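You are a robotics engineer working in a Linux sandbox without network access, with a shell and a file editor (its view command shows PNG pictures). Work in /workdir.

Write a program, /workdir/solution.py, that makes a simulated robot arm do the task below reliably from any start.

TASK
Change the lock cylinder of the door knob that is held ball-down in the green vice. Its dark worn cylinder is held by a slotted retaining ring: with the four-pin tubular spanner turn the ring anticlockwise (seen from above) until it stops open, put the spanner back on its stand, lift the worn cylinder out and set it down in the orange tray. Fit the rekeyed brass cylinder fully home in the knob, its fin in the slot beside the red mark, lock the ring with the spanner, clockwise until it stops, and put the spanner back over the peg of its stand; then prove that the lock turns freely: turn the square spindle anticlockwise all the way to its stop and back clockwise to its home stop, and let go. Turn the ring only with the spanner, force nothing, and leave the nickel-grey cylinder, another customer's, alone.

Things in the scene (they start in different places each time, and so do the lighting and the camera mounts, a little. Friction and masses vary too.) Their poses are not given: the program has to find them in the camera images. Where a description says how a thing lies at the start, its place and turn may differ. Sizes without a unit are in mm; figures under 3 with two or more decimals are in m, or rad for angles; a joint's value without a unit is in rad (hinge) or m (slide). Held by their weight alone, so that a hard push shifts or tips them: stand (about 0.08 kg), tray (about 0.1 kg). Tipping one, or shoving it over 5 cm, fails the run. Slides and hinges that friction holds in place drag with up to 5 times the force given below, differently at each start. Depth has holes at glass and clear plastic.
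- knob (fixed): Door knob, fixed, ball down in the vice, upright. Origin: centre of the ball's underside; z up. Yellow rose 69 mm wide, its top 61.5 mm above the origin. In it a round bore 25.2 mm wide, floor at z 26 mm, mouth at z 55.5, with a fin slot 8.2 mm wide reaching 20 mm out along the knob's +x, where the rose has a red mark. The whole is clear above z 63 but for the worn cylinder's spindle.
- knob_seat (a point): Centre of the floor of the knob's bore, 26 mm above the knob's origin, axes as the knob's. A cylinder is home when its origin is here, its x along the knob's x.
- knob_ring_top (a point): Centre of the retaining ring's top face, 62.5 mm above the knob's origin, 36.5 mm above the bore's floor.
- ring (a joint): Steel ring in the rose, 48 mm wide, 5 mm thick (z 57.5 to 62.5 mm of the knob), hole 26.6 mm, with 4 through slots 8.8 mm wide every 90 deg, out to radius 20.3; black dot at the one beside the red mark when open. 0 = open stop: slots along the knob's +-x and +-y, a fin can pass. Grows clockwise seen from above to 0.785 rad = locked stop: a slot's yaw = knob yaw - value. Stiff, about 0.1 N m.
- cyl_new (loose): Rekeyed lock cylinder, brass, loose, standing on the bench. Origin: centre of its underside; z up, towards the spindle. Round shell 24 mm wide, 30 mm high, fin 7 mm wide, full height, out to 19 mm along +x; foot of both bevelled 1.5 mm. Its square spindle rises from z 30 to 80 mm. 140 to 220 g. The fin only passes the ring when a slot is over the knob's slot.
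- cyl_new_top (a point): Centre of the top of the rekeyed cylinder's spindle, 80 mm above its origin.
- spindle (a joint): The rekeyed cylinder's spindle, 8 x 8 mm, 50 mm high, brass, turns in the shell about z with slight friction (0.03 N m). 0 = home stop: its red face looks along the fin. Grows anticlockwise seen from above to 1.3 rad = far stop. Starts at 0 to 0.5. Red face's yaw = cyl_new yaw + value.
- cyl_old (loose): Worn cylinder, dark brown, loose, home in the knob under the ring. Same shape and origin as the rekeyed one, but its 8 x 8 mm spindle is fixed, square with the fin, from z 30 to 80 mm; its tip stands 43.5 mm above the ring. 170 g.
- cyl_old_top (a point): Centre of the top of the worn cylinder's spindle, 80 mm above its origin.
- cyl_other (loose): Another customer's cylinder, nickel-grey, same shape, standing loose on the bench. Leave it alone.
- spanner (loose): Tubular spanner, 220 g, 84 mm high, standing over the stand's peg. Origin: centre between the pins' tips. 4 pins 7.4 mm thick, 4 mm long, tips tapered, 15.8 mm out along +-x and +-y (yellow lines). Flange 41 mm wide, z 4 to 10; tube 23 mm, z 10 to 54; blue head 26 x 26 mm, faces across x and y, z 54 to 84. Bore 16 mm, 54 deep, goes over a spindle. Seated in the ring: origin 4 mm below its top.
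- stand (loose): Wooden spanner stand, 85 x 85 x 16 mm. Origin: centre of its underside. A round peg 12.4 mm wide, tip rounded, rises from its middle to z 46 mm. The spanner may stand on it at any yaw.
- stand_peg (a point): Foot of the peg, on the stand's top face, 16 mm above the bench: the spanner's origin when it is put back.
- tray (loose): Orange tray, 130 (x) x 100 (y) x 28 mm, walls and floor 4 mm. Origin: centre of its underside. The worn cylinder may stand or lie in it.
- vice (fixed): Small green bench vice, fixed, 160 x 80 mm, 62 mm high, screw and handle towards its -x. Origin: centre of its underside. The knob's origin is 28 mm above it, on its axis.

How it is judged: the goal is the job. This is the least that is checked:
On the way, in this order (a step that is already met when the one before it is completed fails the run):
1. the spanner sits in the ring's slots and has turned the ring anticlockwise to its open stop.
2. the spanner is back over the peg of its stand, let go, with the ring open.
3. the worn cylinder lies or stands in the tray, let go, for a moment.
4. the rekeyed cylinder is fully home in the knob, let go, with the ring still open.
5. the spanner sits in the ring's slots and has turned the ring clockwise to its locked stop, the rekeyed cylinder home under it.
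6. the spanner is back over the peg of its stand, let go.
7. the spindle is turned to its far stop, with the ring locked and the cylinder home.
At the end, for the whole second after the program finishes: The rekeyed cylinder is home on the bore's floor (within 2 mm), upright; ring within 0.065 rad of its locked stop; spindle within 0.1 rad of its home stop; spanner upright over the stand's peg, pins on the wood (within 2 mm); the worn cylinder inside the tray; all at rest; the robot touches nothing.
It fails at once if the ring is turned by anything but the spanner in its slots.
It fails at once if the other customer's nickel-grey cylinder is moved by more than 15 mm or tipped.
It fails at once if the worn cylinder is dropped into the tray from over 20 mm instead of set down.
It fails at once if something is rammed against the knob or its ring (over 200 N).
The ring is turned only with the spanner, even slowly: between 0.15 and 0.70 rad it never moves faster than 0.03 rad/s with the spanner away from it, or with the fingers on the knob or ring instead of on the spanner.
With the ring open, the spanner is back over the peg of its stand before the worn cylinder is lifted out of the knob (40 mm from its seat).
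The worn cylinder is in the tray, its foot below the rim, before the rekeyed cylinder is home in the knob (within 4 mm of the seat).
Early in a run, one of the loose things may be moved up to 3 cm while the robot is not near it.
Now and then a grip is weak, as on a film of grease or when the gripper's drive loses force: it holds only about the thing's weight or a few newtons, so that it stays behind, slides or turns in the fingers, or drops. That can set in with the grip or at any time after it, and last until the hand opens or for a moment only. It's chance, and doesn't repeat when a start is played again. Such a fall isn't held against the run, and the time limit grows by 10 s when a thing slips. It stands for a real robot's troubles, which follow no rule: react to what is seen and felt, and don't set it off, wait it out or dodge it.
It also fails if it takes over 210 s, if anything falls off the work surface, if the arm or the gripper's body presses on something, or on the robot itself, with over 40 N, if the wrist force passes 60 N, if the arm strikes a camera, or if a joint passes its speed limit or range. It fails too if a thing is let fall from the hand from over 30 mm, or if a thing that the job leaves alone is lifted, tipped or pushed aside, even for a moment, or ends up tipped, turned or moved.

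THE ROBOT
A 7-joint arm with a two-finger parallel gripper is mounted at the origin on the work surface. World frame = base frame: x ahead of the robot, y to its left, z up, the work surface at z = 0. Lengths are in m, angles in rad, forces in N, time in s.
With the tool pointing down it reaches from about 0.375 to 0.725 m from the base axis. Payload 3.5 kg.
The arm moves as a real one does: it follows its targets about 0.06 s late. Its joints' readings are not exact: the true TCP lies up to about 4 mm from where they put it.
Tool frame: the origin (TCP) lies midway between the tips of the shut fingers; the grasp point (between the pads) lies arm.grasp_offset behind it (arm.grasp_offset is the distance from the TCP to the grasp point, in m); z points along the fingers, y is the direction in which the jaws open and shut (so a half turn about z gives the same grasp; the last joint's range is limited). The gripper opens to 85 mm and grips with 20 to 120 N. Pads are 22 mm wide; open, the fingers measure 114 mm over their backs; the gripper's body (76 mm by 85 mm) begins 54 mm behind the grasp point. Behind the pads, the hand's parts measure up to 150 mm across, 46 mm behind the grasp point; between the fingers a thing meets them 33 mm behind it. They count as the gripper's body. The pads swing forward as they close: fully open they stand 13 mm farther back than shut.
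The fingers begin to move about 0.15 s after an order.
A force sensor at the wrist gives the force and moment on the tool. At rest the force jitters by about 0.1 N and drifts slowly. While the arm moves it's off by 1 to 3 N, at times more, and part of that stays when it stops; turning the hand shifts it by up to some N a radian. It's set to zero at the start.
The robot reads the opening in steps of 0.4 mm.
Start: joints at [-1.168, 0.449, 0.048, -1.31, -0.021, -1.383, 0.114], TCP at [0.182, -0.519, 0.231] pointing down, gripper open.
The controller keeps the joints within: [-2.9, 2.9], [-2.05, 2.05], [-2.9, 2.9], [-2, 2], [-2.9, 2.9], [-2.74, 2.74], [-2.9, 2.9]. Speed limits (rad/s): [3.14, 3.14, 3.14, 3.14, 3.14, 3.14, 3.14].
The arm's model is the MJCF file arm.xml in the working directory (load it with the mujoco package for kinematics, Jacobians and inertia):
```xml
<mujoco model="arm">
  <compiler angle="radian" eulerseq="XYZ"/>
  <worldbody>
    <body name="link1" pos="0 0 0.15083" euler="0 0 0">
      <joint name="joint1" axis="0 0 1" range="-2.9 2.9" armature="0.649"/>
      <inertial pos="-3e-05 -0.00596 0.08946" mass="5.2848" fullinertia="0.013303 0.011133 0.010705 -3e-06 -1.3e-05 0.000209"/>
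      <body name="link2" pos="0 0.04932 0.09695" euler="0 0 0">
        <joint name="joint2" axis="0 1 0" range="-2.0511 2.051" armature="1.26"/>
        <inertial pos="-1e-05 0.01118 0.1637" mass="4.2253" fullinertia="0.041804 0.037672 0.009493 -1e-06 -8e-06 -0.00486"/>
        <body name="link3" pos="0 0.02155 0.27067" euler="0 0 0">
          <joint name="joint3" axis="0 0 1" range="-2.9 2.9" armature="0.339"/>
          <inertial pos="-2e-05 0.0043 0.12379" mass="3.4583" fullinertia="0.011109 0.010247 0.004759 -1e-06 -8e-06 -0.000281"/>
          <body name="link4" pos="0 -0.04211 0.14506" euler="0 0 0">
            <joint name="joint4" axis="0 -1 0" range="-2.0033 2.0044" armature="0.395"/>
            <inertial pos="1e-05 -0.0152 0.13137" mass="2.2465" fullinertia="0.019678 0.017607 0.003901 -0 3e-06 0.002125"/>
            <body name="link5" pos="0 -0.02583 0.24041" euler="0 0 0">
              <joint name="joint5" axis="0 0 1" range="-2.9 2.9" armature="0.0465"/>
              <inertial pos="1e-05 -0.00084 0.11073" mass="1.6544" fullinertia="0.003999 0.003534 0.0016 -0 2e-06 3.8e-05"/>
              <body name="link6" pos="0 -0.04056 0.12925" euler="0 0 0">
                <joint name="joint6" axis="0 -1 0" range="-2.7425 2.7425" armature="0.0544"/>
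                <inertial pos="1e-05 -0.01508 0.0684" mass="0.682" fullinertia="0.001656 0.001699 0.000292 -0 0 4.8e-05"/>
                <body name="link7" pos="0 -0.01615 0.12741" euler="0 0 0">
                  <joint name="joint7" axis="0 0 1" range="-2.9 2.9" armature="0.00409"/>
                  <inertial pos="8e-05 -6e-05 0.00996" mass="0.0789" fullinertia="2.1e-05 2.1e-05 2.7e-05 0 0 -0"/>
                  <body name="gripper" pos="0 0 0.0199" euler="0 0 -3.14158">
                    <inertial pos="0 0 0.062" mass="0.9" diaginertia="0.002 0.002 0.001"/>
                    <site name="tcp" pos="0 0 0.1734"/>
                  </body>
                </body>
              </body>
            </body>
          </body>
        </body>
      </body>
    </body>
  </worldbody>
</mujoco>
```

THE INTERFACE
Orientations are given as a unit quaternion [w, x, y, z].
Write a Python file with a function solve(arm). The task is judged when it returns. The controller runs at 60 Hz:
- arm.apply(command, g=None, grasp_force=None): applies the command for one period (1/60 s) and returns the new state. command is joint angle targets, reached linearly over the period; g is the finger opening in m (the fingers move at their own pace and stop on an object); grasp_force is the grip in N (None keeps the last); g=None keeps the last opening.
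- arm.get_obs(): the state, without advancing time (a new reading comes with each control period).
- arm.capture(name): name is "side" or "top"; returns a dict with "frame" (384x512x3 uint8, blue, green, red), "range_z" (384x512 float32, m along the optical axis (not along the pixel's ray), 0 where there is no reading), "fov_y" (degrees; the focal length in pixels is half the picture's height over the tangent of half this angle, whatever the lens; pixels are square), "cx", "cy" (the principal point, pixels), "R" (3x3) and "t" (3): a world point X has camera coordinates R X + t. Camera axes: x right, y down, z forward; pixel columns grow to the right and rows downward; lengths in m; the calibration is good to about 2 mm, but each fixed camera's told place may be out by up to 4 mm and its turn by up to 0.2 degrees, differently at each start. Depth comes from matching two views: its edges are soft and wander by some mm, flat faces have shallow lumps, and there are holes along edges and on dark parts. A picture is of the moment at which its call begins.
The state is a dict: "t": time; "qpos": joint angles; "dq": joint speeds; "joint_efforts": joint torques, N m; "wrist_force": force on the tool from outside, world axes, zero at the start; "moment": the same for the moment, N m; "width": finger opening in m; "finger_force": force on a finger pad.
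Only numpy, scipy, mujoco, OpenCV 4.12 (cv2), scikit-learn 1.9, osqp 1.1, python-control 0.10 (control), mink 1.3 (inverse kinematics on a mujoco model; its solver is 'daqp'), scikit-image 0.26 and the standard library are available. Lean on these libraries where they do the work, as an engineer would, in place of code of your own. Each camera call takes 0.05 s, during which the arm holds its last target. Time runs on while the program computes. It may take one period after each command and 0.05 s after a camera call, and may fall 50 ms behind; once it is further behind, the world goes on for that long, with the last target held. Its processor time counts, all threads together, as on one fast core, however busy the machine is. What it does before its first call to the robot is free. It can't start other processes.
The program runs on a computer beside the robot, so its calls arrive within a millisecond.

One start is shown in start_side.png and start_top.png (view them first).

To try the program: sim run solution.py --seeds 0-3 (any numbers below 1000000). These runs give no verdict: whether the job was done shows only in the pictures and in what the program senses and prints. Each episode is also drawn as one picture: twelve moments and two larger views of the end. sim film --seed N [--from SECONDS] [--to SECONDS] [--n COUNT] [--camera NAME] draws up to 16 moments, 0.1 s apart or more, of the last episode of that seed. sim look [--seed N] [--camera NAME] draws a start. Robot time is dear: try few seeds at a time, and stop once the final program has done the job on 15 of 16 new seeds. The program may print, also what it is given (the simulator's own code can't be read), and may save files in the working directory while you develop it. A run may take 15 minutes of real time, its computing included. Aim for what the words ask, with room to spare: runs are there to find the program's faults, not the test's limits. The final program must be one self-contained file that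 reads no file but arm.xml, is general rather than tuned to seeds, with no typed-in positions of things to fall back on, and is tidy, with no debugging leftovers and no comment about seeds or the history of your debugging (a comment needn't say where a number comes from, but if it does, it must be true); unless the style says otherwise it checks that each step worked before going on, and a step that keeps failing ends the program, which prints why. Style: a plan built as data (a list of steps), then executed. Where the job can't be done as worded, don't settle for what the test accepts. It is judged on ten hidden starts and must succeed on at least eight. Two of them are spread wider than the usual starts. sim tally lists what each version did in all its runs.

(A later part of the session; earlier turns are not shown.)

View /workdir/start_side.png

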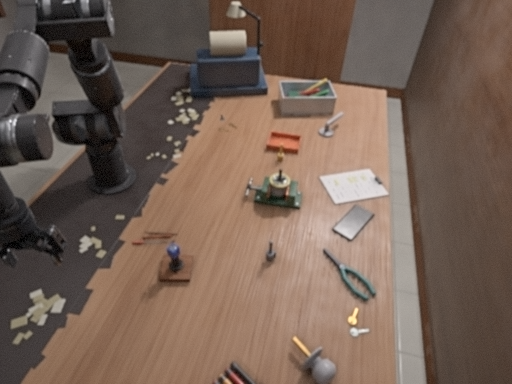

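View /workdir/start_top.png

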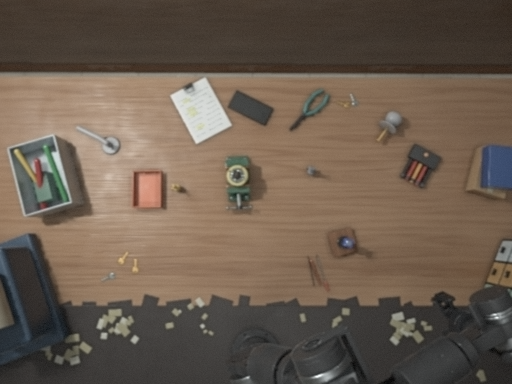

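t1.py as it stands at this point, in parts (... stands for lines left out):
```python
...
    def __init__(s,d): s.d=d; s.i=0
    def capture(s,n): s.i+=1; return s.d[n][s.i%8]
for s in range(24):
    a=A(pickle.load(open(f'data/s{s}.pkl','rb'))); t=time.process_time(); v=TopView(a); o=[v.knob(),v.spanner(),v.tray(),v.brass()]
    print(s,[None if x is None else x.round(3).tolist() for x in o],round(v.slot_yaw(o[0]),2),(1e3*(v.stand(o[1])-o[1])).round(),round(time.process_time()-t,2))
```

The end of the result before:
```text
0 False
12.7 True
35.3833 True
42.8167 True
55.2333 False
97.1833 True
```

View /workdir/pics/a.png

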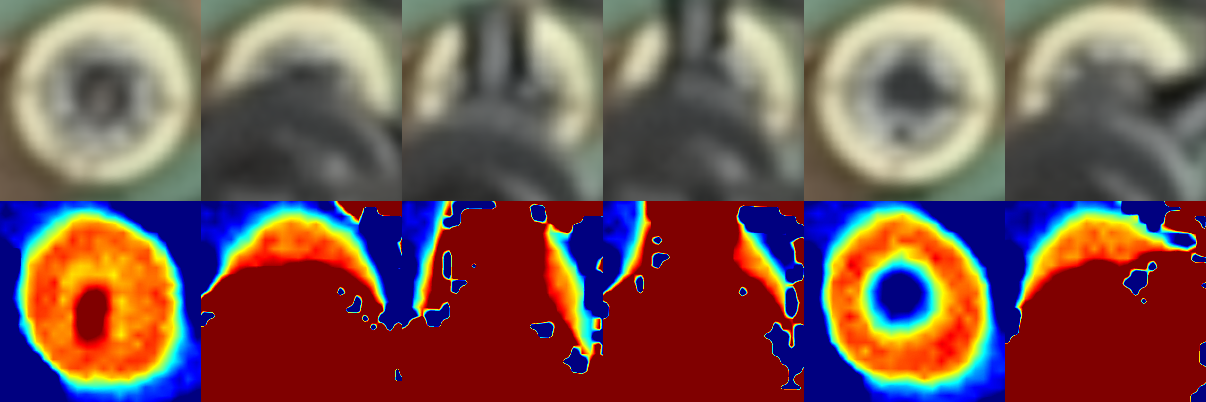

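```bash
cd /workdir; cp solution.py v1.py; python3 - <<'E'
s=open('solution.py').read()
view=s[s.index('class View:'):s.index('class TopView')]
outline=s[s.index('class Outline:'):s.index('# ---------------------------------------------------------------- moving')]
head='''"""Change the lock cylinder of a door knob held in a vice.

The top camera finds the things to a few millimetres, and touch does the rest: the fingers feel
for the knob's axis and gauge the yaw of the square parts, and the wrist sensor guides every
insertion and finds every stop. A fin is found by turning its cylinder before the side camera.
The job itself is the list PLAN at the end of this file.
"""
from collections import Counter, deque, namedtuple
from contextlib import suppress

import cv2
import mink
import mujoco
import numpy as np
from scipy import ndimage

DT = 1 / 60
QUARTER = np.pi / 2
UP = np.array([0.0, 0.0, 1.0])

# The things (m, rad); heights are above the bench.
RING_TOP, BORE_MOUTH, SEAT, SPINDLE_TIP = 0.0905, 0.0835, 0.054, 0.134
STAND_TOP, PEG_TIP, TRAY_FLOOR, TRAY_RIM = 0.016, 0.046, 0.004, 0.028
HEAD, SPINDLE, PIN = 0.026, 0.008, 0.004
RING_TRAVEL, SPINDLE_TRAVEL = 0.785, 1.3

# The robot (m, rad, N).
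SPANNER_HOLD, CYLINDER_HOLD = 0.050, 0.044   # TCP above the foot of the held thing
MOST_SLIP = 0.035      # how far a held thing can slide down before it falls
LIGHT_GRIP, FIRM_GRIP = 20, 70
PAD_GIVE = 0.0006      # under the light grip
LOST_MOTION = 0.075    # hand's yaw beyond the ring's at a stop: the pins' play and the pads' give
WRIST_RANGE = 2.82
CLEAR = 0.152          # the empty hand passes over everything at this height
MOST_FAILURES = 4      # of any one step

Sighting = namedtuple("Sighting", "xy support lying")   # lying: yaw from foot to top, or None
Step = namedtuple("Step", "name action arguments back", defaults=((), 0))


class StepFailed(Exception):
    """A step did not do what it should."""


class Dropped(StepFailed):
    """The held thing is no longer between the fingers."""


'''
head+=s[s.index('def wrap('):s.index('class View:')]
top='''class TopView(View):
    """The bench from above, with each pixel's height over the fitted bench plane."""

    def __init__(self, arm):
        super().__init__(arm, "top", 4)
        rows, cols = np.indices(self.depth.shape)
        self.rays = np.dstack([(cols - self.centre[0]) / self.focal,
                               (rows - self.centre[1]) / self.focal,
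                               np.ones(rows.shape)]) @ self.rotation
        x, y, z = (self.eye + self.rays * self.depth[..., None]).transpose(2, 0, 1)
        self.zone = self.valid & (np.hypot(x, y) > 0.3) & (np.hypot(x, y) < 0.79) & (x > 0.15)
        low = self.zone & (abs(z) < 0.025)
        basis, bench = np.c_[x[low], y[low], np.ones(low.sum())][::5], z[low][::5]
        flat = np.ones(len(bench), bool)
        for band in (0.01, 0.006, 0.004, 0.004):
            plane = np.linalg.lstsq(basis[flat], bench[flat], rcond=None)[0]
            flat = abs(basis @ plane - bench) < band
        self.height = np.where(self.valid, z - plane[0] * x - plane[1] * y - plane[2], 0)
        robot = ndimage.binary_propagation(self.height > 0.2, mask=self.height > 0.145)
        self.robot = ndimage.binary_dilation(robot, iterations=4)
        self.blue, self.green, self.red = self.colour.transpose(2, 0, 1)

    def place(self, mask, z):
        """Where the masked pixels are, given that they lie at height z."""
        rays = self.rays[mask]
        return self.eye[:2] + rays[:, :2] * (z - self.eye[2]) / rays[:, 2:]

    def grid(self, xy, z, half, pitch):
        steps = np.arange(-half, half + pitch / 2, pitch)
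        x, y = np.meshgrid(xy[0] + steps, xy[1] + steps, indexing="ij")
        return np.dstack([x, y, np.full(x.shape, z)])

    def spokes(self, image, centre, angles, radii):
        """An image's mean value along each of some spokes round a point."""
        points = centre + np.array([np.outer(radii, heading(angle)) for angle in angles])
        return self.sample(image, points, cv2.INTER_CUBIC).mean(axis=1)

    def blobs(self, mask, least, most):
        """The connected parts of a mask that lie in the work zone and have this area (mm^2)."""
        labels, _ = ndimage.label(mask & self.valid)
        pixel_area = (1000 * self.depth / self.focal) ** 2
        areas = np.bincount(labels.ravel(), pixel_area.ravel())
        inside = np.bincount(labels.ravel(), (pixel_area * self.zone).ravel()) > areas / 2
        inside[labels[self.robot]] = False
        return [labels == i for i in np.argsort(-areas) if i and inside[i] and least < areas[i] < most]

    def hidden(self, xy, half):
        return any(self.sample(self.robot, self.grid(xy, z, half, 0.005)).any() for z in (0.0, 0.1))

    def peak(self, xy, z):
        return self.sample(self.height, self.grid(xy, z, 0.015, 0.002)).max()

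    def knob(self):
        """The centre of the bright rose round the dark bore."""
        for blob in self.blobs(self.height > 0.075, 2200, 5500):
            if self.green[blob].mean() > self.blue[blob].mean():
                grid = self.grid(self.place(blob, RING_TOP).mean(axis=0), RING_TOP, 0.048, 0.0005)
                radius = np.linalg.norm(self.grid((0, 0), 0, 0.04, 0.0005), axis=2)
                pattern = np.select([radius < r for r in (0.014, 0.024, 0.0345)], [0, 0.5, 1], 0.3)
                fit = cv2.matchTemplate(self.sample(self.green, grid, cv2.INTER_CUBIC),
                                        pattern.astype(np.float32), cv2.TM_CCOEFF_NORMED)
                col, row = np.add(cv2.minMaxLoc(fit)[3], len(radius) // 2)
                return grid[row, col, :2]
        return None

    def slot_yaw(self, knob):
        """Yaw of the ring's slots (modulo a quarter turn), from the four dark spokes."""
        angles = np.linspace(0, 2 * np.pi, 48, endpoint=False)
        shade = self.spokes(self.green, at(knob, RING_TOP), angles, [0.015, 0.017, 0.019])
        return np.angle(-(shade * np.exp(4j * angles)).sum()) / 4

    def vice(self):
        """A generous height image of the vice and its knob alone."""
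        raised = (self.height > 0.008) & ((self.red < 1.3 * self.green) | (self.height > 0.03))
        parts = self.blobs(raised, 6000, 60000)
        require(parts, "the vice is not to be seen")
        body = max(parts, key=lambda blob: (self.green > 1.1 * self.red)[blob].sum())
        near_green = ndimage.binary_dilation(body & (self.green > 1.05 * self.red), iterations=14)
        return ndimage.grey_dilation(self.height * (body & near_green), size=3)

    def tray(self):
        """The corners of the orange tray."""
        for redness in (1.5, 1.42, 1.35):
            orange = ndimage.binary_fill_holes(ndimage.binary_closing(self.red > redness * self.green))
            for blob in self.blobs(orange, 3000, 20000):
                box = cv2.minAreaRect(self.place(blob, TRAY_RIM / 2).astype(np.float32))
                if np.allclose(sorted(box[1]), [0.1, 0.13], atol=0.018):
                    return cv2.boxPoints(box)
        return None

    def stand(self, near):
        """Centre of the square that best fits the raised patch around a place."""
        grid = self.grid(near, STAND_TOP, 0.105, 0.001)
        patch = np.clip(self.sample(self.height, grid) / STAND_TOP, 0, 1)
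        offsets = self.grid((0, 0), 0, 0.062, 0.001)
        fits = []
        for yaw in np.arange(0, QUARTER, 0.1):
            reach = np.maximum(abs(offsets @ heading(yaw)), abs(offsets @ heading(yaw + QUARTER)))
            square = np.select([reach < 0.0425, reach < 0.052], [1, -1]).astype(np.float32)
            _, score, _, (col, row) = cv2.minMaxLoc(cv2.matchTemplate(patch, square, cv2.TM_CCORR))
            fits.append((score, row, col))
        _, row, col = max(fits)
        return grid[row + len(offsets) // 2, col + len(offsets) // 2, :2]

    def kind(self, blob):
        """Which of the loose things a raised blob is, by its colour."""
        if (self.blue > 1.2 * self.red)[blob].sum() > 8:
            return "spanner"
        if blob.sum() > 150:
            return None
        if self.green[blob].mean() > 1.22 * self.blue[blob].mean():
            return "brass"
        around = ndimage.binary_dilation(blob, iterations=8) & ~blob
        dark = np.percentile(self.red[blob], 30) < 0.53 * np.percentile(self.red[around], 70)
        return "worn" if dark else "grey"

    def loose(self, name, vice):
        """Sightings of the spanner or a cylinder; xy is where its head or spindle can be gripped."""
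        not_wood = (self.red < 1.3 * self.green) | (self.height > 0.035)
        for blob in self.blobs((self.height - vice > 0.018) & not_wood, 150, 5000):
            if self.kind(blob) == name:
                around = ndimage.binary_dilation(blob, iterations=5) & ~blob
                support = max(0.0, np.percentile(self.height[around], 30))
                sight = self.sight_spanner if name == "spanner" else self.sight_cylinder
                yield sight(blob, support)

    def sight_spanner(self, blob, support):
        top = self.height[blob].max()
        if top - support > 0.062:
            head = ndimage.binary_fill_holes(blob & (self.height > top - 0.038))
            return Sighting(self.place(head, top - 0.014).mean(axis=0), top - 0.084, None)
        points = self.place(blob, support + 0.024)
        middle = points.mean(axis=0)
        axis = np.linalg.svd(points - middle, full_matrices=False)[2][0]
        head = self.place(blob & (self.blue > 1.1 * self.red), support + 0.024).mean(axis=0)
        axis *= np.sign((head - middle) @ axis)
        return Sighting(head, support, np.arctan2(axis[1], axis[0]))

    def sight_cylinder(self, blob, support):
        if self.height[blob].max() - support > 0.035:
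            return Sighting(self.place(blob, support + 0.034).mean(axis=0), support, None)
        shell = at(self.place(blob, support + 0.02).mean(axis=0), support + 0.014)
        angles = np.linspace(0, 2 * np.pi, 72, endpoint=False)
        ridge = self.spokes(np.clip(self.height - support, 0, 0.016), shell, angles, np.arange(0.028, 0.06, 0.003))
        yaw = angles[np.argmax(ridge - np.maximum(np.roll(ridge, 4), np.roll(ridge, -4)))]
        return Sighting((shell + 0.037 * heading(yaw))[:2], support, yaw)

    def free_spot(self, near):
        """A place within easy reach that has room for the leaning hand."""
        grid = self.grid((0.5, 0.0), 0.0, 0.7, 0.01)
        taken = self.sample(((self.height > 0.011) | self.robot), grid) > 0.5
        room = 0.01 * ndimage.distance_transform_edt(~taken)
        radius = np.linalg.norm(grid, axis=2)
        score = np.minimum(room, 0.16) - 0.03 * np.linalg.norm(grid[..., :2] - near[:2], axis=2)
        score[(radius < 0.45) | (radius > 0.66) | (grid[..., 0] < 0.28)] = -1
        return grid[np.unravel_index(np.argmax(score), score.shape)][:2]


'''
hand='''# ---------------------------------------------------------------- moving and feeling

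class Hand:
    """Cartesian control of the gripper. Yaw is not wrapped: it tells the wrist's winding too."""

    def __init__(self, arm):
        self.model = mujoco.MjModel.from_xml_path("arm.xml")
        self.data = mujoco.MjData(self.model)
        self.joints = mink.Configuration(self.model)
        self.tool = mink.FrameTask("tcp", "site", position_cost=1.0, orientation_cost=0.5)
        self.elbow = mink.PostureTask(self.model, cost=[0, 0, 0.1, 0, 0, 0, 0], gain=0.06)
        self.elbow.set_target(np.zeros(7))
        self.limits = [mink.ConfigurationLimit(self.model, min_distance_from_limits=0.02),
                       mink.VelocityLimit(self.model, {f"joint{i}": 2.6 for i in range(1, 8)})]
        self.arm = arm
        self.wrenches, self.zero = deque(maxlen=10), np.zeros(6)
        self.opening, self.grip = 0.085, LIGHT_GRIP
        self.held = None   # thickness of the held thing
        state = arm.get_obs()
        self.joints.update(state["qpos"])
        self.yaw, self.lean = state["qpos"][0] - state["qpos"][6], 0.0
        self.sense(state)
        self.goal, self.yaw = self.position.copy(), self.true_yaw

    def sense(self, state):
        self.time, self.width = state["t"], state["width"]
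        self.weak = state["finger_force"] < 0.7 * self.grip
        self.data.qpos[:] = state["qpos"]
        mujoco.mj_kinematics(self.model, self.data)
        self.position = self.data.site_xpos[0].copy()
        jaws = self.data.site_xmat[0].reshape(3, 3)[:, 1]
        self.true_yaw = self.yaw + wrap(np.arctan2(jaws[0], -jaws[1]) - self.yaw)
        self.wrenches.append(np.r_[state["wrist_force"], state["moment"]])
        wrench = np.mean(list(self.wrenches)[-2:], axis=0) - self.zero
        self.thrust, self.torque = wrench[2], wrench[5]
        # The moment over its lever tells the sideways force with less noise than the force does.
        self.side = np.array([-wrench[4], wrench[3], 0.0]) / 0.21

    def tick(self, watch=True):
        turn = mink.SO3.from_rpy_radians(np.pi, self.lean, self.yaw)
        self.tool.set_target(mink.SE3.from_rotation_and_translation(turn, self.goal))
        speeds = mink.solve_ik(self.joints, [self.tool, self.elbow], DT, "daqp", damping=1e-6, limits=self.limits)
        self.joints.integrate_inplace(speeds, DT)
        self.sense(self.arm.apply(self.joints.q, self.opening, self.grip))
        if watch and self.held and self.width < self.held - 0.005:
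            self.held = None
            raise Dropped("it slipped out of the fingers")

    def wait(self, seconds):
        for _ in range(round(seconds / DT)):
            self.tick()

    def tare(self, settle=0.3):
        self.wait(settle)
        self.zero = np.mean(self.wrenches, axis=0)
        self.tick()

    def move(self, goal=None, yaw=None, lean=None, speed=0.25):
        """A smooth move, round the base rather than across it. A bump from below ends it."""
        def polar(p):
            return [np.hypot(p[0], p[1]), np.arctan2(p[1], p[0]), p[2]]
        goal = self.goal if goal is None else goal
        start = np.array([*polar(self.goal), self.yaw, self.lean])
        change = [*polar(goal), self.yaw if yaw is None else yaw, self.lean if lean is None else lean] - start
        distance, thrust = np.linalg.norm(goal - self.goal), self.thrust
        seconds = max(0.25 + distance / speed, (3 if self.held else 2) * np.sqrt(distance),
                      0.1 + abs(change[3] - change[1]) / 1.5, abs(change[4]) / 0.6)
        for u in np.linspace(0, np.pi, round(seconds / DT) + 1)[1:]:
            radius, bearing, z, self.yaw, self.lean = start + change * (1 - np.cos(u)) / 2
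            self.goal = radius * heading(bearing) + z * UP
            self.tick(watch=u == np.pi)
            if self.thrust - thrust > 12:
                self.goal = self.position
                raise StepFailed("the hand bumped into something")

    def rise(self, z):
        if self.goal[2] < z - 0.002:
            self.move(self.within_reach(self.goal, z))

    def travel(self, xy, z, yaw=None):
        self.rise(z)
        if yaw is None:
            yaw = self.yaw + self.rest_yaw(xy) - self.rest_yaw(self.goal)
        self.move(self.within_reach(xy, z), yaw, 0.0, speed=0.35)

    @staticmethod
    def within_reach(xy, z):
        radius = np.hypot(xy[0], xy[1])
        return at(xy[:2] * min(1, np.sqrt(0.778 ** 2 - (z + 0.073) ** 2) / radius), z)

    @staticmethod
    def rest_yaw(xy):
        """The yaw at which the last joint is in the middle of its range."""
        return np.arctan2(xy[1], xy[0]) + np.arcsin(0.0538 / np.hypot(xy[0], xy[1]))

    def like_yaw(self, xy, yaw, below=0.2, above=0.2, period=QUARTER):
        """The nearest of the equivalent yaws that leaves the wrist this much room each way."""
        options = wrap(yaw, period) + period * np.arange(-3, 4)
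        wrist = options - self.rest_yaw(xy)
        options = options[(wrist - below > -WRIST_RANGE) & (wrist + above < WRIST_RANGE)]
        return options[np.argmin(abs(options - self.yaw))]

    def unwinding(self):
        """The sense of turning that takes the wrist towards the middle of its range."""
        return np.copysign(1, self.rest_yaw(self.goal) - self.yaw)

    def give_way(self, twist=False):
        """Yield sideways, and if asked in yaw, for one period."""
        self.goal = self.goal + np.clip(0.003 * shrink(self.side, 0.6), -0.02, 0.02) * DT
        if twist:
            self.yaw += np.clip(4 * shrink(self.torque, 0.02), -0.2, 0.2) * DT

    def press(self, force):
        """Lead the arm downwards by as much as the thrust falls short, for one period."""
        shortfall = max(force - self.thrust, 0) + min(force + 4 - self.thrust, 0)
        self.goal = at(self.goal, self.position[2] - np.clip(0.00017 * shortfall, -0.0006, 0.0006))

    def open(self, opening):
        self.held, self.opening = None, opening
        for _ in range(60):
            self.tick()
            if abs(self.width - opening) < 0.004:
                break

    def pinch(self, pace=0.07, yielding=False):
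        """Shut the fingers lightly until they stop, and return the size of what is between them."""
        self.grip, self.opening = LIGHT_GRIP, self.width
        widths = deque(maxlen=7)
        for count in range(240):
            self.opening = max(0.0, self.opening - pace * DT)
            if yielding:
                self.give_way()
            self.tick()
            widths.append(self.width)
            if count > 18 and np.ptp(widths) < 0.0005:
                break
        self.opening = 0.0
        return self.width + PAD_GIVE

    def hold(self, thickness):
        self.grip, self.held = FIRM_GRIP, thickness
        self.wait(0.35)

    def regrip(self, z, turn=0.0):
        """Take a fresh grip, at height z, on a held thing that is standing on something."""
        thickness = self.held
        self.open(thickness + 0.016)
        self.move(at(self.position, z), self.yaw + turn)
        self.wait(0.2)
        self.pinch()
        self.hold(thickness)

    def lower(self, expected, lowest, force=3.0, twist=False):
        """Feel the way down, slowly near the expected heights.

        Returns the height at which whatever ended the move was first touched, or None.
        """
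        touch, borne = None, 0
        for _ in range(720):
            z = self.position[2]
            touch = (touch or z) if self.thrust > 1.1 else None
            borne = borne + 1 if self.thrust > 0.75 * force else 0
            if z < lowest or borne > 12 or (touch and touch - z > 0.007):
                break
            if touch:
                self.press(force)
            else:
                gap = min(abs(z - height) for height in expected)
                self.goal = self.goal - np.clip(5 * gap - 0.004, 0.009, 0.04) * DT * UP
            self.give_way(twist)
            self.tick()
        self.goal = at(self.goal, self.position[2])
        return touch

    def draw_up(self, rest, free, twist=False):
        """Pull the held thing up out of its guide; if the grip weakens, set it back and grip anew."""
        for _ in range(420):
            if self.weak:
                self.tare()
                self.lower([rest], rest - 0.003)
                self.regrip(rest)
                require(not self.weak, "the grip stays weak")
            if self.position[2] > free:
                return
            pace = np.clip(3 * (self.position[2] - rest), 0.015, 0.07)
            self.goal = self.goal + pace * np.clip((12 + self.thrust) / 6, -1, 1) * DT * UP
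            self.give_way(twist)
            self.tick()
        raise StepFailed("it does not come free")

    def turn_to_stop(self, sense, expected, farthest, most, rise):
        """Turn until the torque rises over the running friction; ease off and return the stop's yaw."""
        start, width, drags = self.true_yaw, self.width, []
        while True:
            turned = sense * (self.true_yaw - start)
            require(sense * (self.yaw - start) < farthest, "no stop was felt")
            require(self.width < width + 0.0025, "it turns in the fingers")
            drag = -sense * self.torque
            if drag > (min(most, np.median(drags) + rise) if turned > 0.4 else most):
                break
            if turned > 0.2:
                drags.append(drag)
            pace = np.clip(min(0.25 + 3 * turned, 4 * (expected - turned - 0.04)), 0.15, 0.8)
            self.yaw += sense * pace * DT
            self.give_way()
            self.tick()
        stop = self.yaw = self.true_yaw
        for _ in range(45):
            if -sense * self.torque > 0.06:
                self.yaw -= sense * 0.1 * DT
            self.give_way()
            self.tick()
        return stop


'''
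job='''# ---------------------------------------------------------------- the job

class Job:
    """The steps of the job, and what has been learnt about the scene on the way."""

    def __init__(self, arm):
        self.hand, self.arm = Hand(arm), arm
        self.places = {}            # where each thing was last, in the arm's coordinates
        self.offset = np.zeros(2)   # from the top camera's coordinates to the arm's
        self.level = 0.0            # what the arm reads at the height of the bench
        self.vice = None            # height image of the fixed things
        self.others = []            # where the camera saw cylinders that are to be left alone
        self.slots = None           # yaw of the ring's slots now
        self.open_slots = None      # and at the open stop
        self.ring_stop = None       # +1 at the open stop, -1 at the locked stop
        self.knob_yaw = None        # of the fin's slot
        self.head_yaw = None        # of the spanner when it was let go
        self.worn_yaw = None        # of the hand when it took the worn cylinder from the knob
        self.fin = None             # of the rekeyed cylinder, in the hand
        self.spindle_yaw = None     # of the rekeyed cylinder's spindle, in the knob

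    # ------------------------------------------------------------ looking

    def look(self, name, half=0.045):
        """A view from above of a thing's last place, swinging the arm aside if it is in the way."""
        hand, xy = self.hand, self.places[name]
        for _ in range(5):
            view = TopView(self.arm)
            if not view.hidden(xy - self.offset, half):
                return view
            here, there = (np.arctan2(p[1], p[0]) for p in (hand.goal, xy))
            away = np.copysign(0.35, here - there if abs(here - there) > 0.1 else -there)
            hand.travel(np.hypot(*hand.goal[:2]) * heading(here + away), max(CLEAR, hand.goal[2]))
        raise StepFailed("the arm hides the bench from the top camera")

    def sight(self, view, name):
        """The sighting of a loose thing that is nearest to its last place, or None."""
        sightings = [s._replace(xy=s.xy + self.offset) for s in view.loose(name, self.vice)
                     if name != "worn" or all(np.linalg.norm(s.xy - xy) > 0.04 for xy in self.others)]
        return min(sightings, key=lambda s: np.linalg.norm(s.xy - self.places[name]), default=None)

    def overview(self):
        """A view with the arm swung clear of the whole work area."""
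        hand = self.hand
        hand.travel(0.5 * heading(np.copysign(1.2, hand.goal[1])), max(CLEAR, hand.goal[2]))
        return TopView(self.arm)

    def find(self, name):
        """Where a loose thing stands, after standing it up if it fell; None if it is on the knob."""
        found = self.sight(self.look(name), name)
        if found is None or found.lying is not None:
            view = self.overview()
            found = self.sight(view, name)
            if found is None:
                on_knob = view.peak(self.places["knob"] - self.offset, 0.12) > (0.15 if name == "spanner" else 0.097)
                require(on_knob, f"the {name} part is not to be seen")
                return None
        if np.linalg.norm(found.xy - self.places["knob"]) < 0.015:
            return None
        if found.lying is not None:
            found = self.stand_up(name, found, view.free_spot(found.xy))
        self.places[name] = found.xy
        return found

    def find_tray(self):
        view = self.look("tray", 0.075)
        corners = view.tray()
        if corners is None:
            view = self.overview()
            corners = view.tray()
        require(corners is not None, "the tray is not to be seen")
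        self.places["tray"] = corners.mean(axis=0) + self.offset
        return view, corners

    # ------------------------------------------------------------ handling

    def grip_square(self, xy, z, side, yaw=None, guided=False):
        """Grip an upright square by its flats.

        Light pinches gauge its yaw. A loose one is pinched from two sides, which centres it.
        """
        hand = self.hand
        hand.opening = opening = 1.42 * side + 0.024
        hand.travel(xy, max(CLEAR, z + 0.05, hand.goal[2]), hand.like_yaw(xy, hand.yaw if yaw is None else yaw))
        if hand.goal[2] > z + 0.06:
            hand.move(hand.within_reach(xy, z + 0.045))
        hand.move(at(xy, z), speed=0.1)
        trials, pinches = np.linspace(0, QUARTER, 158), []
        for _ in range(7):
            hand.tare(0.2)
            size = hand.pinch(yielding=guided)
            print("DBG pinch", round(hand.yaw, 3), round(size, 4))
            require(0.8 * side < size < 1.42 * side + 0.002, "it is not between the fingers")
            centred = guided or (pinches and abs(wrap(hand.yaw - pinches[-1][0], QUARTER)) < 0.2)
            flat = size < side + 0.0009
            if flat and centred:
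                hand.hold(side)
                return
            pinches.append((hand.yaw, size))
            misfit = 0   # each pinch turns the square a little, so older ones count for less
            for pinch_yaw, pinch_size in pinches:
                skew = abs(wrap(trials - pinch_yaw, QUARTER))
                misfit = 0.2 * misfit + (side * (0.1 + 0.9 * (np.cos(skew) + np.sin(skew))) - pinch_size) ** 2
            error = 0 if flat else wrap(trials[np.argmin(misfit)] - hand.yaw, QUARTER)
            hand.open(opening if len(pinches) < 2 else opening - 0.008)
            hand.move(yaw=hand.yaw + error + QUARTER * hand.unwinding())
        raise StepFailed("the fingers do not find its flats")

    def set_down(self, xy, rest):
        """Carry the held thing to a place and lower it until it is borne."""
        hand = self.hand
        hand.travel(xy, CLEAR + rest)
        hand.move(at(xy, rest + MOST_SLIP))
        hand.tare()
        require(hand.lower([rest], rest - 0.015), "the bench was not felt")

    def stand_up(self, name, lying, spot):
        """Lay a fallen thing across a free spot, grip it aslant, and swing it upright."""
        hand = self.hand
        # Thickness at the grip, the grip's distance from the foot, and its height and droop when lying.
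        side, length, height, droop = (HEAD, 0.069, 0.0145, 0.1) if name == "spanner" else (SPINDLE, 0.052, 0.012, 0)
        low, slant, corner = self.level + 0.003, np.pi / 4, 0.008
        hand.opening = opening = side + 0.028
        hand.travel(lying.xy, max(CLEAR, hand.goal[2]), hand.like_yaw(lying.xy, lying.lying, period=np.pi))
        sense = np.sign(np.cos(hand.yaw - lying.lying))
        hand.move(at(lying.xy, lying.support + 0.045), speed=0.1)
        hand.tare()
        if hand.lower([lying.support + low], lying.support + low):
            hand.rise(hand.goal[2] + 0.005)
        require(hand.pinch() > 0.8 * side, "the fallen part is not between the fingers")
        hand.hold(side)
        hand.travel(spot, CLEAR + 0.02, hand.like_yaw(spot, hand.rest_yaw(spot) + QUARTER, 1, 1, np.pi))
        self.places[name] = spot
        self.set_down(spot, low)
        hand.open(opening)
        along = sense * heading(hand.yaw)
        grip = at(spot, self.level + 0.0105) - corner * along
        hand.move(grip + 0.005 * UP)
        hand.move(lean=sense * slant)
        hand.move(grip)
        hand.wait(0.3)
        require(hand.pinch() > 0.8 * side, "the fallen part is not between the fingers")
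        hand.hold(side)
        rest = self.level + length - corner
        hand.move(at(grip, rest + 0.022))
        hand.move(lean=-sense * (slant + droop))
        hand.tare(0.4)
        require(hand.lower([rest + 0.004, rest - 0.004], rest - 0.02), "the bench was not felt")
        hand.open(opening)
        upright = hand.position - (height - 0.0105) * along
        hand.move(hand.goal + 0.05 * (UP - along))
        hand.move(at(upright, CLEAR), lean=0.0)
        return Sighting(upright[:2], 0.0, None)

    def touch_spindle_tip(self, highest=SPINDLE_TIP):
        """How far above its home height the tip of the spindle in the knob is."""
        hand, home = self.hand, SPINDLE_TIP + self.level
        hand.move(at(self.places["knob"], highest + self.level + 0.009))
        hand.grip = LIGHT_GRIP
        hand.open(0.0)
        hand.tare(0.25)
        touch = hand.lower([home, highest + self.level], home - 0.008, force=2.5)
        hand.rise(max(CLEAR, hand.goal[2] + 0.015))
        require(touch, "no spindle was felt in the knob")
        return touch - home

    def feel_fallen_cylinder(self):
        """How far from home a cylinder is that slipped from the fingers onto the knob."""
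        self.hand.travel(self.places["knob"], CLEAR + 0.04)
        return self.touch_spindle_tip(SPINDLE_TIP + RING_TOP - SEAT)

    def thread_spanner(self, xy, tip, floor):
        """Lower the spanner over a spindle or peg. Returns how much too early it landed."""
        hand = self.hand
        entry, rest = (z + SPANNER_HOLD + self.level for z in (tip - PIN, floor))
        hand.tare(0.4)
        for forward, across in ((0, 0), (4, 0), (-4, 0), (0, 4), (0, -4), (8, 0), (-8, 0)):
            if forward or across:
                hand.rise(hand.goal[2] + 0.005)
                shift = forward * heading(hand.yaw) + across * heading(hand.yaw + QUARTER)
                hand.move(at(xy, hand.goal[2]) + 0.001 * shift)
            touch = hand.lower([entry, rest], rest - 0.014)
            require(touch, "the spanner lands on nothing")
            print("DBG thread", round(touch - rest, 4), (hand.position[:2] - xy).round(4))
            if touch < entry - 0.005:
                return touch - rest
        return None

    def find_fin(self, floor, count):
        """Turn the held cylinder before the side camera, and return its fin's angle in the hand."""
        hand = self.hand
        hand.move(at(hand.goal, floor + 0.016 + CYLINDER_HOLD + self.level))
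        while True:
            hand.wait(0.25)
            view = View(self.arm, "side")
            outline = Outline(view, hand.goal - (CYLINDER_HOLD + self.level) * UP, floor)
            if outline.read(view)[1] < 0.03 or hand.goal[2] > CLEAR:
                break
            hand.rise(hand.goal[2] + 0.025)
        yaws, readings = [], []
        middle, sense = hand.rest_yaw(hand.goal), hand.unwinding()
        first = middle - sense * max(abs(middle - hand.yaw), 0.7)
        for yaw in first + sense * np.linspace(0, 3.4, count):
            hand.move(yaw=yaw)
            hand.wait(0.05)
            yaws.append(hand.true_yaw)
            readings.append(outline.read(View(self.arm, "side"))[0])
        return outline.fin(yaws, readings)

    def let_go(self):
        """After a failure: set down what is held, where it is, and withdraw."""
        hand = self.hand
        with suppress(StepFailed):
            if hand.held and hand.thrust < 2:
                hand.tare()
                hand.lower([hand.goal[2]], self.level + 0.002)
        hand.open(min(0.085, hand.width + 0.025))
        with suppress(StepFailed):
            hand.rise(CLEAR + 0.045)
            hand.move(lean=0.0)

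    # ------------------------------------------------------------ the steps

    def survey(self):
        view = TopView(self.arm)
        knob, tray = view.knob(), view.tray()
        require(knob is not None and tray is not None, "the knob or the tray is not to be seen")
        self.vice = view.vice()
        self.places.update(knob=knob, worn=knob, spanner=knob, brass=knob, tray=tray.mean(axis=0))
        for name in ("spanner", "brass"):
            found = self.sight(view, name)
            require(found, f"the {name} part is not to be seen")
            self.places[name] = found.xy
        self.places["peg"] = self.places["spanner"]
        self.others = [s.xy for kind in ("grey", "worn") for s in view.loose(kind, self.vice)]
        self.slots = view.slot_yaw(knob)
        self.open_slots = self.slots + RING_TRAVEL

    def feel_knob(self):
        """Pinch the worn spindle two ways and find the middle of its play; then touch its tip."""
        hand, seen = self.hand, self.places["knob"]
        hand.opening = opening = 0.042
        first = hand.like_yaw(seen, self.open_slots, above=QUARTER + 0.1)
        hand.travel(seen, CLEAR, first)
        centre = at(seen, SEAT + CYLINDER_HOLD + 0.004)
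        for yaw in (first, first + QUARTER):
            hand.move(centre, yaw, speed=0.1)
            hand.tare()
            size = hand.pinch(pace=0.03, yielding=True)
            require(0.006 < size < 0.014, "the worn spindle is not between the fingers")
            jaws, ends = heading(yaw + QUARTER), []
            for sense in (1, -1):
                for _ in range(120):
                    if -sense * hand.side @ jaws > 4:
                        break
                    hand.goal = hand.goal + sense * 0.008 * DT * jaws
                    hand.tick()
                ends.append((hand.position - centre) @ jaws)
            print("DBG ends", np.round(ends, 4), size)
            require(np.ptp(ends) < 0.005, "the worn spindle does not sit firmly between the fingers")
            hand.goal = centre = centre + np.mean(ends) * jaws
            hand.open(opening)
        shift = centre[:2] - seen
        self.offset = self.offset + shift
        self.places = {name: xy + shift for name, xy in self.places.items()}
        self.level += self.touch_spindle_tip()
        print("DBG offset", self.offset.round(4), round(self.level, 4))

    def take_spanner(self):
        hand, last = self.hand, self.places["spanner"]
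        found = self.find("spanner")
        print("DBG", found, last)
        if found is None:
            xy, support, tip = self.places["knob"], RING_TOP - PIN, SPINDLE_TIP
            self.ring_stop = None
        elif found.support > STAND_TOP / 2 and np.linalg.norm(found.xy - self.places["peg"]) < 0.04:
            unmoved = self.head_yaw is not None and np.linalg.norm(found.xy - last) < 0.007
            xy, support, tip = last if unmoved else found.xy, STAND_TOP, PEG_TIP
            self.places["peg"] = xy
        else:
            xy, support, tip = found.xy, max(0.0, found.support), found.support + 0.01
        hold = SPANNER_HOLD + self.level
        self.grip_square(xy, support + hold, HEAD, self.head_yaw)
        hand.draw_up(support + hold, tip + hold)
        hand.rise(SPINDLE_TIP + MOST_SLIP + hold)

    def seat_spanner(self, sense):
        """Land the pins beside the slots and slide them in, turning against the ring's present stop."""
        if self.ring_stop == sense:
            return
        hand, knob = self.hand, self.places["knob"]
        hand.travel(knob, hand.goal[2], hand.like_yaw(knob, self.slots + sense * 0.32, 1.9, 1.9))
        slip = self.thread_spanner(knob, SPINDLE_TIP, RING_TOP)
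        if slip is None:
            self.return_spanner()
            raise StepFailed("the spanner does not go over the spindle")
        if abs(slip) > 0.006 or hand.weak:
            hand.regrip(RING_TOP + SPANNER_HOLD + self.level)
        top, start = hand.position[2], hand.yaw
        for _ in range(600):
            if hand.position[2] < top - 0.003 or abs(hand.torque) > 0.3:
                break
            require(abs(hand.yaw - start) < 1.8, "the pins do not find the slots")
            hand.press(4.0)
            hand.yaw -= sense * 0.3 * np.clip(hand.thrust / 2 - 0.3, 0, 1) * DT
            hand.give_way()
            hand.tick()
        hand.lower([top - PIN], top - 0.008, force=4.0, twist=True)
        print("DBG seated", round(top - hand.position[2], 4), round(wrap(hand.yaw - self.slots, QUARTER), 3), (hand.position[:2] - knob).round(4))
        require(top - hand.position[2] < 0.007, "the spanner slides in the fingers")
        self.slots = self.head_yaw = hand.true_yaw

    def turn_ring(self, sense):
        """Turn the ring to a stop (+1 open, -1 locked) and lift the spanner off."""
        if self.ring_stop == sense:
            return
        hand, hold = self.hand, SPANNER_HOLD + self.level
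        if hand.weak:
            hand.regrip(RING_TOP - PIN + hold)
        # Until it has been felt, the open stop is only known roughly, from the camera.
        target, doubt = (self.open_slots, 0.35) if sense > 0 else (self.open_slots - RING_TRAVEL, 0.12)
        to_go = 0.4 + wrap(sense * (target - hand.true_yaw) - 0.4, QUARTER) + LOST_MOTION
        try:
            stop = hand.turn_to_stop(sense, to_go - doubt / 3, to_go + 0.3, most=0.8, rise=0.25)
        finally:
            self.slots = self.head_yaw = hand.true_yaw
        self.slots = stop - sense * LOST_MOTION
        print("DBG stop", round(to_go, 3), round(wrap(self.slots - target, QUARTER), 3))
        require(sense * wrap(self.slots - target, QUARTER) > -doubt, "the ring sticks short of its stop")
        self.ring_stop = sense
        if sense > 0:
            self.open_slots = self.slots
        hand.draw_up(RING_TOP - PIN + hold, SPINDLE_TIP + hold)

    def return_spanner(self):
        hand, hold = self.hand, SPANNER_HOLD + self.level
        with suppress(Dropped):
            hand.rise(SPINDLE_TIP + MOST_SLIP + hold)
            seen = self.look("peg", 0.055).stand(self.places["peg"] - self.offset) + self.offset
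            print("DBG stand", (seen - self.places["peg"]).round(4))
            if np.linalg.norm(seen - self.places["peg"]) > 0.007:
                self.places["peg"] = seen
            peg = self.places["spanner"] = self.places["peg"]
            hand.travel(peg, hand.goal[2])
            hand.move(at(peg, PEG_TIP + MOST_SLIP + hold))
            if self.thread_spanner(peg, PEG_TIP - 0.001, STAND_TOP) is None:
                hand.rise(SPINDLE_TIP + MOST_SLIP + hold)
                self.set_down(self.overview().free_spot(peg), hold)
                self.places["spanner"] = hand.position[:2]
                raise StepFailed("the spanner does not go over the peg")
            self.places["peg"] = self.places["spanner"] = hand.position[:2]
        self.head_yaw = hand.true_yaw
        hand.open(0.05)
        hand.rise(CLEAR)
        view = self.look("peg", 0.055)
        found, seen = self.sight(view, "spanner"), view.stand(self.places["peg"] - self.offset) + self.offset
        print("DBG back", found, seen)
        require(found and found.lying is None and np.linalg.norm(found.xy - seen) < 0.012
                and abs(found.support - STAND_TOP) < 0.01, "the spanner is not on its stand")

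    def take_worn(self):
        hand, knob = self.hand, self.places["knob"]
        hold, proud, found = CYLINDER_HOLD + self.level, 0.0, None
        self.find_tray()
        if self.worn_yaw is not None:
            found = self.find("worn")
            proud = 0.0 if found else self.feel_fallen_cylinder()
        if found:
            self.grip_square(found.xy, found.support + hold, SPINDLE)
            self.worn_yaw = np.nan
        else:
            self.grip_square(knob, SEAT + proud + hold, SPINDLE, self.open_slots, guided=True)
            self.worn_yaw = hand.yaw
            hand.draw_up(SEAT + proud + hold, RING_TOP + 0.004 + hold, twist=True)
        hand.rise(0.105 + MOST_SLIP + hold)

    def discard_worn(self):
        """Set the worn cylinder in the tray. On the way its fin tells where the knob's slot is."""
        hand, rest = self.hand, TRAY_FLOOR + CYLINDER_HOLD + self.level
        with suppress(Dropped):
            hand.travel(self.places["tray"], hand.goal[2])
            if np.isnan(self.worn_yaw):
                hand.move(at(hand.goal, rest + MOST_SLIP))
            else:
                fin_yaw = self.worn_yaw + self.find_fin(TRAY_RIM, 6)
                self.knob_yaw = fin_yaw + wrap(self.open_slots - fin_yaw, QUARTER)
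                print("DBG oldfin", round(self.knob_yaw, 3), round(fin_yaw - self.knob_yaw, 3))
            hand.tare(0.2)
            require(hand.lower([rest], rest - 0.014, force=2.5), "the tray's floor was not felt")
        hand.open(0.03)
        hand.rise(CLEAR)
        view, corners = self.find_tray()
        require(view.holds_something(corners), "the worn cylinder is not in the tray")

    def take_brass(self):
        """Grip the rekeyed cylinder's spindle so that the wrist can bring the fin to its slot."""
        hand, knob = self.hand, self.places["knob"]
        if self.knob_yaw is None:
            view, yaws = self.look("knob"), self.open_slots + QUARTER * np.arange(4)
            self.knob_yaw = view.deepest_slot(knob - self.offset, yaws)
        rest, found = CYLINDER_HOLD + self.level, self.find("brass")
        print("DBG", found)
        if found is None:
            proud = self.feel_fallen_cylinder()
            if proud < 0.0012:
                return
            self.grip_square(knob, SEAT + proud + rest, SPINDLE, self.spindle_yaw, guided=True)
            hand.draw_up(SEAT + proud + rest, RING_TOP + 0.004 + rest, twist=True)
            self.set_down(self.places["brass"], rest)
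            hand.open(0.035)
        elif found.support > 0.003:
            rest += found.support
        self.grip_square(self.places["brass"], rest, SPINDLE)
        self.fin = self.find_fin(rest - CYLINDER_HOLD - self.level, 11)
        hand.tare(0.2)
        touch = hand.lower([rest], rest - 0.005, force=2.5)
        print("DBG fin", round(self.fin, 3), round(wrap(self.fin, QUARTER), 3), touch and round(touch - rest, 4), hand.width)
        require(touch and abs(touch - rest) < 0.004, "the cylinder slid in the fingers")
        if abs(wrap(self.knob_yaw - self.fin - hand.rest_yaw(knob))) > WRIST_RANGE - 0.35:
            turn = QUARTER * hand.unwinding()
            hand.regrip(rest, turn)
            self.fin -= turn
        hand.draw_up(rest, rest + 0.004)
        hand.rise(0.105 + MOST_SLIP + CYLINDER_HOLD)

    def seat_brass(self):
        hand, knob, hold = self.hand, self.places["knob"], CYLINDER_HOLD + self.level
        if not hand.held:   # it fell home, as take_brass has felt
            return
        ring, mouth, home = RING_TOP + hold, BORE_MOUTH + hold, SEAT + hold
        middle, nudges, slots_left = hand.rest_yaw(knob), [0, 0.15, -0.15, 0.3, -0.3], 4
        while nudges and slots_left:
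            wrist = wrap(self.knob_yaw - self.fin + nudges[0] - middle)
            if abs(wrist) > WRIST_RANGE:
                break
            hand.travel(knob, max(hand.goal[2] + 0.004, ring + 0.005), middle + wrist)
            self.spindle_yaw = hand.yaw
            hand.tare(0.4)
            touch = hand.lower([ring, mouth, home], home - 0.014, force=6.0, twist=True)
            print("DBG insert", nudges[0], touch and round(touch - home, 4), round(hand.yaw - self.spindle_yaw, 3), (hand.position[:2] - knob).round(4))
            if touch is None or touch < mouth - 0.005:
                if hand.position[2] > home + 0.002:
                    hand.lower([home], home - 0.002, force=10.0, twist=True)
                self.spindle_yaw = hand.true_yaw
                hand.open(0.025)
                proud = self.touch_spindle_tip(SPINDLE_TIP + max(0.0, hand.position[2] - home))
                print("DBG proud", round(proud, 4))
                require(proud < 0.0012, "the cylinder is not home")
                return
            if touch < ring - 0.004:   # the fin passed the ring, but there is no slot beneath it
                self.knob_yaw += QUARTER
                slots_left -= 1
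            else:
                nudges.pop(0)
        self.set_down(self.places["brass"], hold)
        raise StepFailed("the fin does not find its slot")

    def prove_lock(self):
        hand, knob = self.hand, self.places["knob"]
        z = SEAT + CYLINDER_HOLD + 0.002 + self.level
        hand.opening = 0.035
        hand.travel(knob, CLEAR, hand.like_yaw(knob, self.spindle_yaw, 2.0, 2.0))
        self.grip_square(knob, z, SPINDLE, guided=True)
        turn = hand.like_yaw(knob, hand.yaw, 1.95, 1.95) - hand.yaw
        if abs(turn) > 0.1:
            hand.regrip(z, turn)
        half = SPINDLE_TRAVEL / 2
        to_go = half - wrap(hand.yaw - self.open_slots - half, QUARTER)
        far = hand.turn_to_stop(1, to_go, 1.9, most=0.3, rise=0.12)
        home = hand.turn_to_stop(-1, SPINDLE_TRAVEL + 0.1, 1.9, most=0.3, rise=0.12)
        print("DBG proof", round(to_go, 3), round(far - home, 3))
        require(far - home > SPINDLE_TRAVEL - 0.03, "the spindle does not turn all the way")
        hand.open(0.035)
        hand.rise(CLEAR + 0.02)


def spanner_steps(name, sense):
    return [Step("take the spanner", Job.take_spanner),
            Step("seat the spanner in the ring", Job.seat_spanner, (sense,), back=1),
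            Step(name, Job.turn_ring, (sense,), back=2),
            Step("put the spanner back", Job.return_spanner, back=3)]


# Each step checks its own outcome; after a failure the work resumes `back` steps earlier.
PLAN = [
    Step("find the things", Job.survey),
    Step("feel for the knob's axis", Job.feel_knob),
    *spanner_steps("open the ring", 1),
    Step("take the worn cylinder", Job.take_worn),
    Step("set it down in the tray", Job.discard_worn, back=1),
    Step("take the rekeyed cylinder", Job.take_brass),
    Step("fit it in the knob", Job.seat_brass, back=1),
    *spanner_steps("lock the ring", -1),
    Step("prove the lock", Job.prove_lock),
]


def solve(arm):
    job, failures, index = Job(arm), Counter(), 0
    while index < len(PLAN):
        step = PLAN[index]
        print(f"{job.hand.time:6.1f} s  {step.name}")
        try:
            step.action(job, *step.arguments)
            index += 1
        except StepFailed as failure:
            print(f"{job.hand.time:6.1f} s  failed: {failure}")
            job.let_go()
            failures[index] += 1
            if failures[index] == MOST_FAILURES:
                print(f"Giving up: '{step.name}' failed {MOST_FAILURES} times, the last because {failure}.")
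                return
            index -= step.back
    print(f"{job.hand.time:6.1f} s  done")
'''
top=top.replace('''    def stand(self, near):''','''    def holds_something(self, tray):
        """Whether anything rises from the floor of the tray that has these corners."""
        u, v = np.meshgrid(np.linspace(0.17, 0.83, 30), np.linspace(0.17, 0.83, 30))
        floor = tray[0] + u[..., None] * (tray[1] - tray[0]) + v[..., None] * (tray[3] - tray[0])
        heights = self.sample(self.height, np.dstack([floor, np.full(u.shape, TRAY_RIM / 2)]))
        dull = self.sample(self.red < 1.4 * self.green, np.dstack([floor, np.full(u.shape, TRAY_RIM / 2)]))
        return ((heights > 0.012) & (dull > 0.5)).mean() > 0.012

    def deepest_slot(self, knob, yaws):
        """Which of the ring's slots looks deepest, and so most likely has the fin's slot under it."""
        grid = self.grid(knob, RING_TOP, 0.018, 0.001)
        heights = self.sample(self.height, grid)
        bore = grid[heights <= np.percentile(heights, 25)].mean(axis=0)
        return yaws[np.argmin(self.spokes(self.height, bore, yaws, [0.014, 0.017, 0.02]))]

    def stand(self, near):''')
outline=outline.replace('"""Fin angles in the hand, and how well each explains silhouettes taken at several yaws."""','"""The fin\'s angle in the hand that best explains the silhouettes seen at several yaws."""').replace('return angles, misfit.min(axis=1)','return angles[np.argmin(misfit.min(axis=1))]')
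open('solution.py','w').write(head+view+top+outline+hand+job)
E
cat > t1.py <<'E'
import pickle,numpy as np,time
from solution import *
class A:
    def __init__(s,d): s.d=d; s.i=0
    def capture(s,n): s.i+=1; return s.d[n][s.i%8]
for s in range(24):
    a=A(pickle.load(open(f'data/s{s}.pkl','rb'))); t=time.process_time(); v=TopView(a); k=v.knob(); vice=v.vice(); v=TopView(a)
    o={n:list(v.loose(n,vice)) for n in('spanner','brass','grey','worn')}
    def cen(xy,z,w):
        g=v.grid(xy,z,.024,.001); W=v.sample(w,g); W=np.maximum(W-(np.median(W)+W.max())/2,0); return ((g*W[...,None]).sum((0,1))[:2]/W.sum()-xy)*1e3
    print(s,k.round(3),round(v.slot_yaw(k),2),np.round(sorted(cv2.minAreaRect(v.tray())[1]),3),v.holds_something(v.tray()),{n:[(round(float(x.support),3),x.lying) for x in o[n]] for n in o},cen(o['brass'][0].xy,.03,v.green-.6*v.blue-.4*v.red).round(1),v.free_spot(k).round(2),round(time.process_time()-t,2))
E
python3 t1.py
```

```text
0 [ 0.644 -0.077] 0.22 [0.107 0.135] False {'spanner': [(0.018, None)], 'brass': [(0.001, None)], 'grey': [(0.001, None)], 'worn': []} [-2.5  3.1] [0.5  0.14] 0.28
1 [ 0.592 -0.049] 0.75 [0.1   0.133] False {'spanner': [(0.016, None)], 'brass': [(0.0, None)], 'grey': [(0.0, None)], 'worn': []} [-6.3  7.3] [0.47 0.11] 0.29
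2 [ 0.525 -0.078] 0.78 [0.093 0.121] False {'spanner': [(0.019, None)], 'brass': [(0.0, None)], 'grey': [(0.0, None)], 'worn': []} [2.4 2.6] [0.63 0.09] 0.19
3 [ 0.576 -0.035] 0.36 [0.107 0.131] False {'spanner': [], 'brass': [(0.0, None)], 'grey': [(0.001, None)], 'worn': []} [-0.8  2.2] [0.45 0.15] 0.21
4 [ 0.497 -0.01 ] -0.11 [0.103 0.12 ] False {'spanner': [(0.019, None)], 'brass': [(0.0, None)], 'grey': [(0.0, None)], 'worn': []} [-3.7 -1. ] [0.64 0.15] 0.21
5 [0.563 0.022] -0.45 [0.106 0.132] False {'spanner': [(0.017, None)], 'brass': [(0.001, None)], 'grey': [(0.0, None)], 'worn': []} [-1.8  1. ] [ 0.32 -0.32] 0.22
6 [0.476 0.07 ] -0.34 [0.104 0.133] False {'spanner': [], 'brass': [(0.001, None)], 'grey': [(0.001, None)], 'worn': []} [-3.9  2.2] [0.31 0.33] 0.21
7 [0.629 0.056] -0.29 [0.106 0.134] False {'spanner': [(0.02, None)], 'brass': [(0.0, None)], 'grey': [(0.001, None)], 'worn': []} [-0.9  1.9] [ 0.34 -0.3 ] 0.24
8 [0.507 0.03 ] 0.47 [0.106 0.125] False {'spanner': [(0.019, None)], 'brass': [(0.0, None)], 'grey': [(0.0, None)], 'worn': []} [-2.8  0.3] [0.42 0.22] 0.19
9 [0.472 0.093] 0.54 [0.103 0.124] False {'spanner': [], 'brass': [(0.0, None)], 'grey': [(0.0, None)], 'worn': []} [-3.   4.7] [ 0.59 -0.08] 0.21
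10 [ 0.593 -0.048] -0.26 [0.1   0.132] False {'spanner': [(0.019, None)], 'brass': [(0.0, None)], 'grey': [(0.0, None)], 'worn': []} [-3.2  5.4] [0.45 0.17] 0.19
11 [ 0.458 -0.117] -0.37 [0.105 0.131] False {'spanner': [(0.018, None)], 'brass': [(0.001, None)], 'grey': [(0.002, None)], 'worn': []} [-2.7  5. ] [ 0.37 -0.3 ] 0.25
12 [0.613 0.082] -0.13 [0.095 0.124] False {'spanner': [(0.018, None)], 'brass': [(0.0, None)], 'grey': [(0.0, None)], 'worn': []} [-0.  -2.5] [ 0.6  -0.27] 0.2
13 [ 0.607 -0.058] 0.74 [0.089 0.118] False {'spanner': [(0.018, None)], 'brass': [(0.0, None)], 'grey': [(0.001, None)], 'worn': []} [-2.4  0.5] [ 0.3  -0.34] 0.21
14 [0.608 0.113] -0.5 [0.103 0.135] False {'spanner': [(0.018, None)], 'brass': [(0.0, None)], 'grey': [(0.001, None)], 'worn': []} [-0.6 -1.4] [0.5  0.42] 0.21
15 [0.453 0.05 ] -0.39 [0.107 0.126] False {'spanner': [(0.016, None)], 'brass': [(0.001, None)], 'grey': [(0.002, None)], 'worn': []} [-0.5  2.9] [0.29 0.36] 0.26
16 [0.421 0.098] -0.13 [0.108 0.134] False {'spanner': [(0.017, None)], 'brass': [(0.0, None)], 'grey': [(0.0, None)], 'worn': []} [-0.8  0.1] [ 0.44 -0.11] 0.22
17 [ 0.659 -0.13 ] 0.03 [0.1   0.131] False {'spanner': [(0.021, None)], 'brass': [(0.0, None)], 'grey': [(0.0, None)], 'worn': []} [-0.4  6.8] [0.51 0.07] 0.3
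18 [ 0.458 -0.051] -0.66 [0.103 0.13 ] False {'spanner': [(0.02, None)], 'brass': [(0.0, None)], 'grey': [(0.002, None)], 'worn': []} [-1.1  1.3] [0.55 0.34] 0.38
19 [0.544 0.031] 0.62 [0.105 0.122] False {'spanner': [], 'brass': [(0.0, None)], 'grey': [(0.001, None)], 'worn': []} [-0.1  1.5] [ 0.46 -0.15] 0.31
20 [ 0.464 -0.019] -0.67 [0.098 0.141] False {'spanner': [], 'brass': [(0.001, None)], 'grey': [(0.0, None)], 'worn': []} [-2.  -0.4] [0.36 0.28] 0.32
21 [0.678 0.062] -0.31 [0.091 0.118] False {'spanner': [(0.019, None)], 'brass': [(0.0, None)], 'grey': [(0.002, None)], 'worn': []} [-0.8  3.3] [ 0.47 -0.07] 0.29
22 [0.567 0.029] 0.05 [0.106 0.136] False {'spanner': [(0.016, None)], 'brass': [(0.0, None)], 'grey': [(0.001, None)], 'worn': []} [-1.4  0.6] [0.36 0.27] 0.28
23 [0.608 0.072] 0.23 [0.1   0.124] False {'spanner': [(0.018, None)], 'brass': [(0.0, None)], 'grey': [(0.0, None)], 'worn': []} [1.7 0.7] [0.38 0.25] 0.27
```

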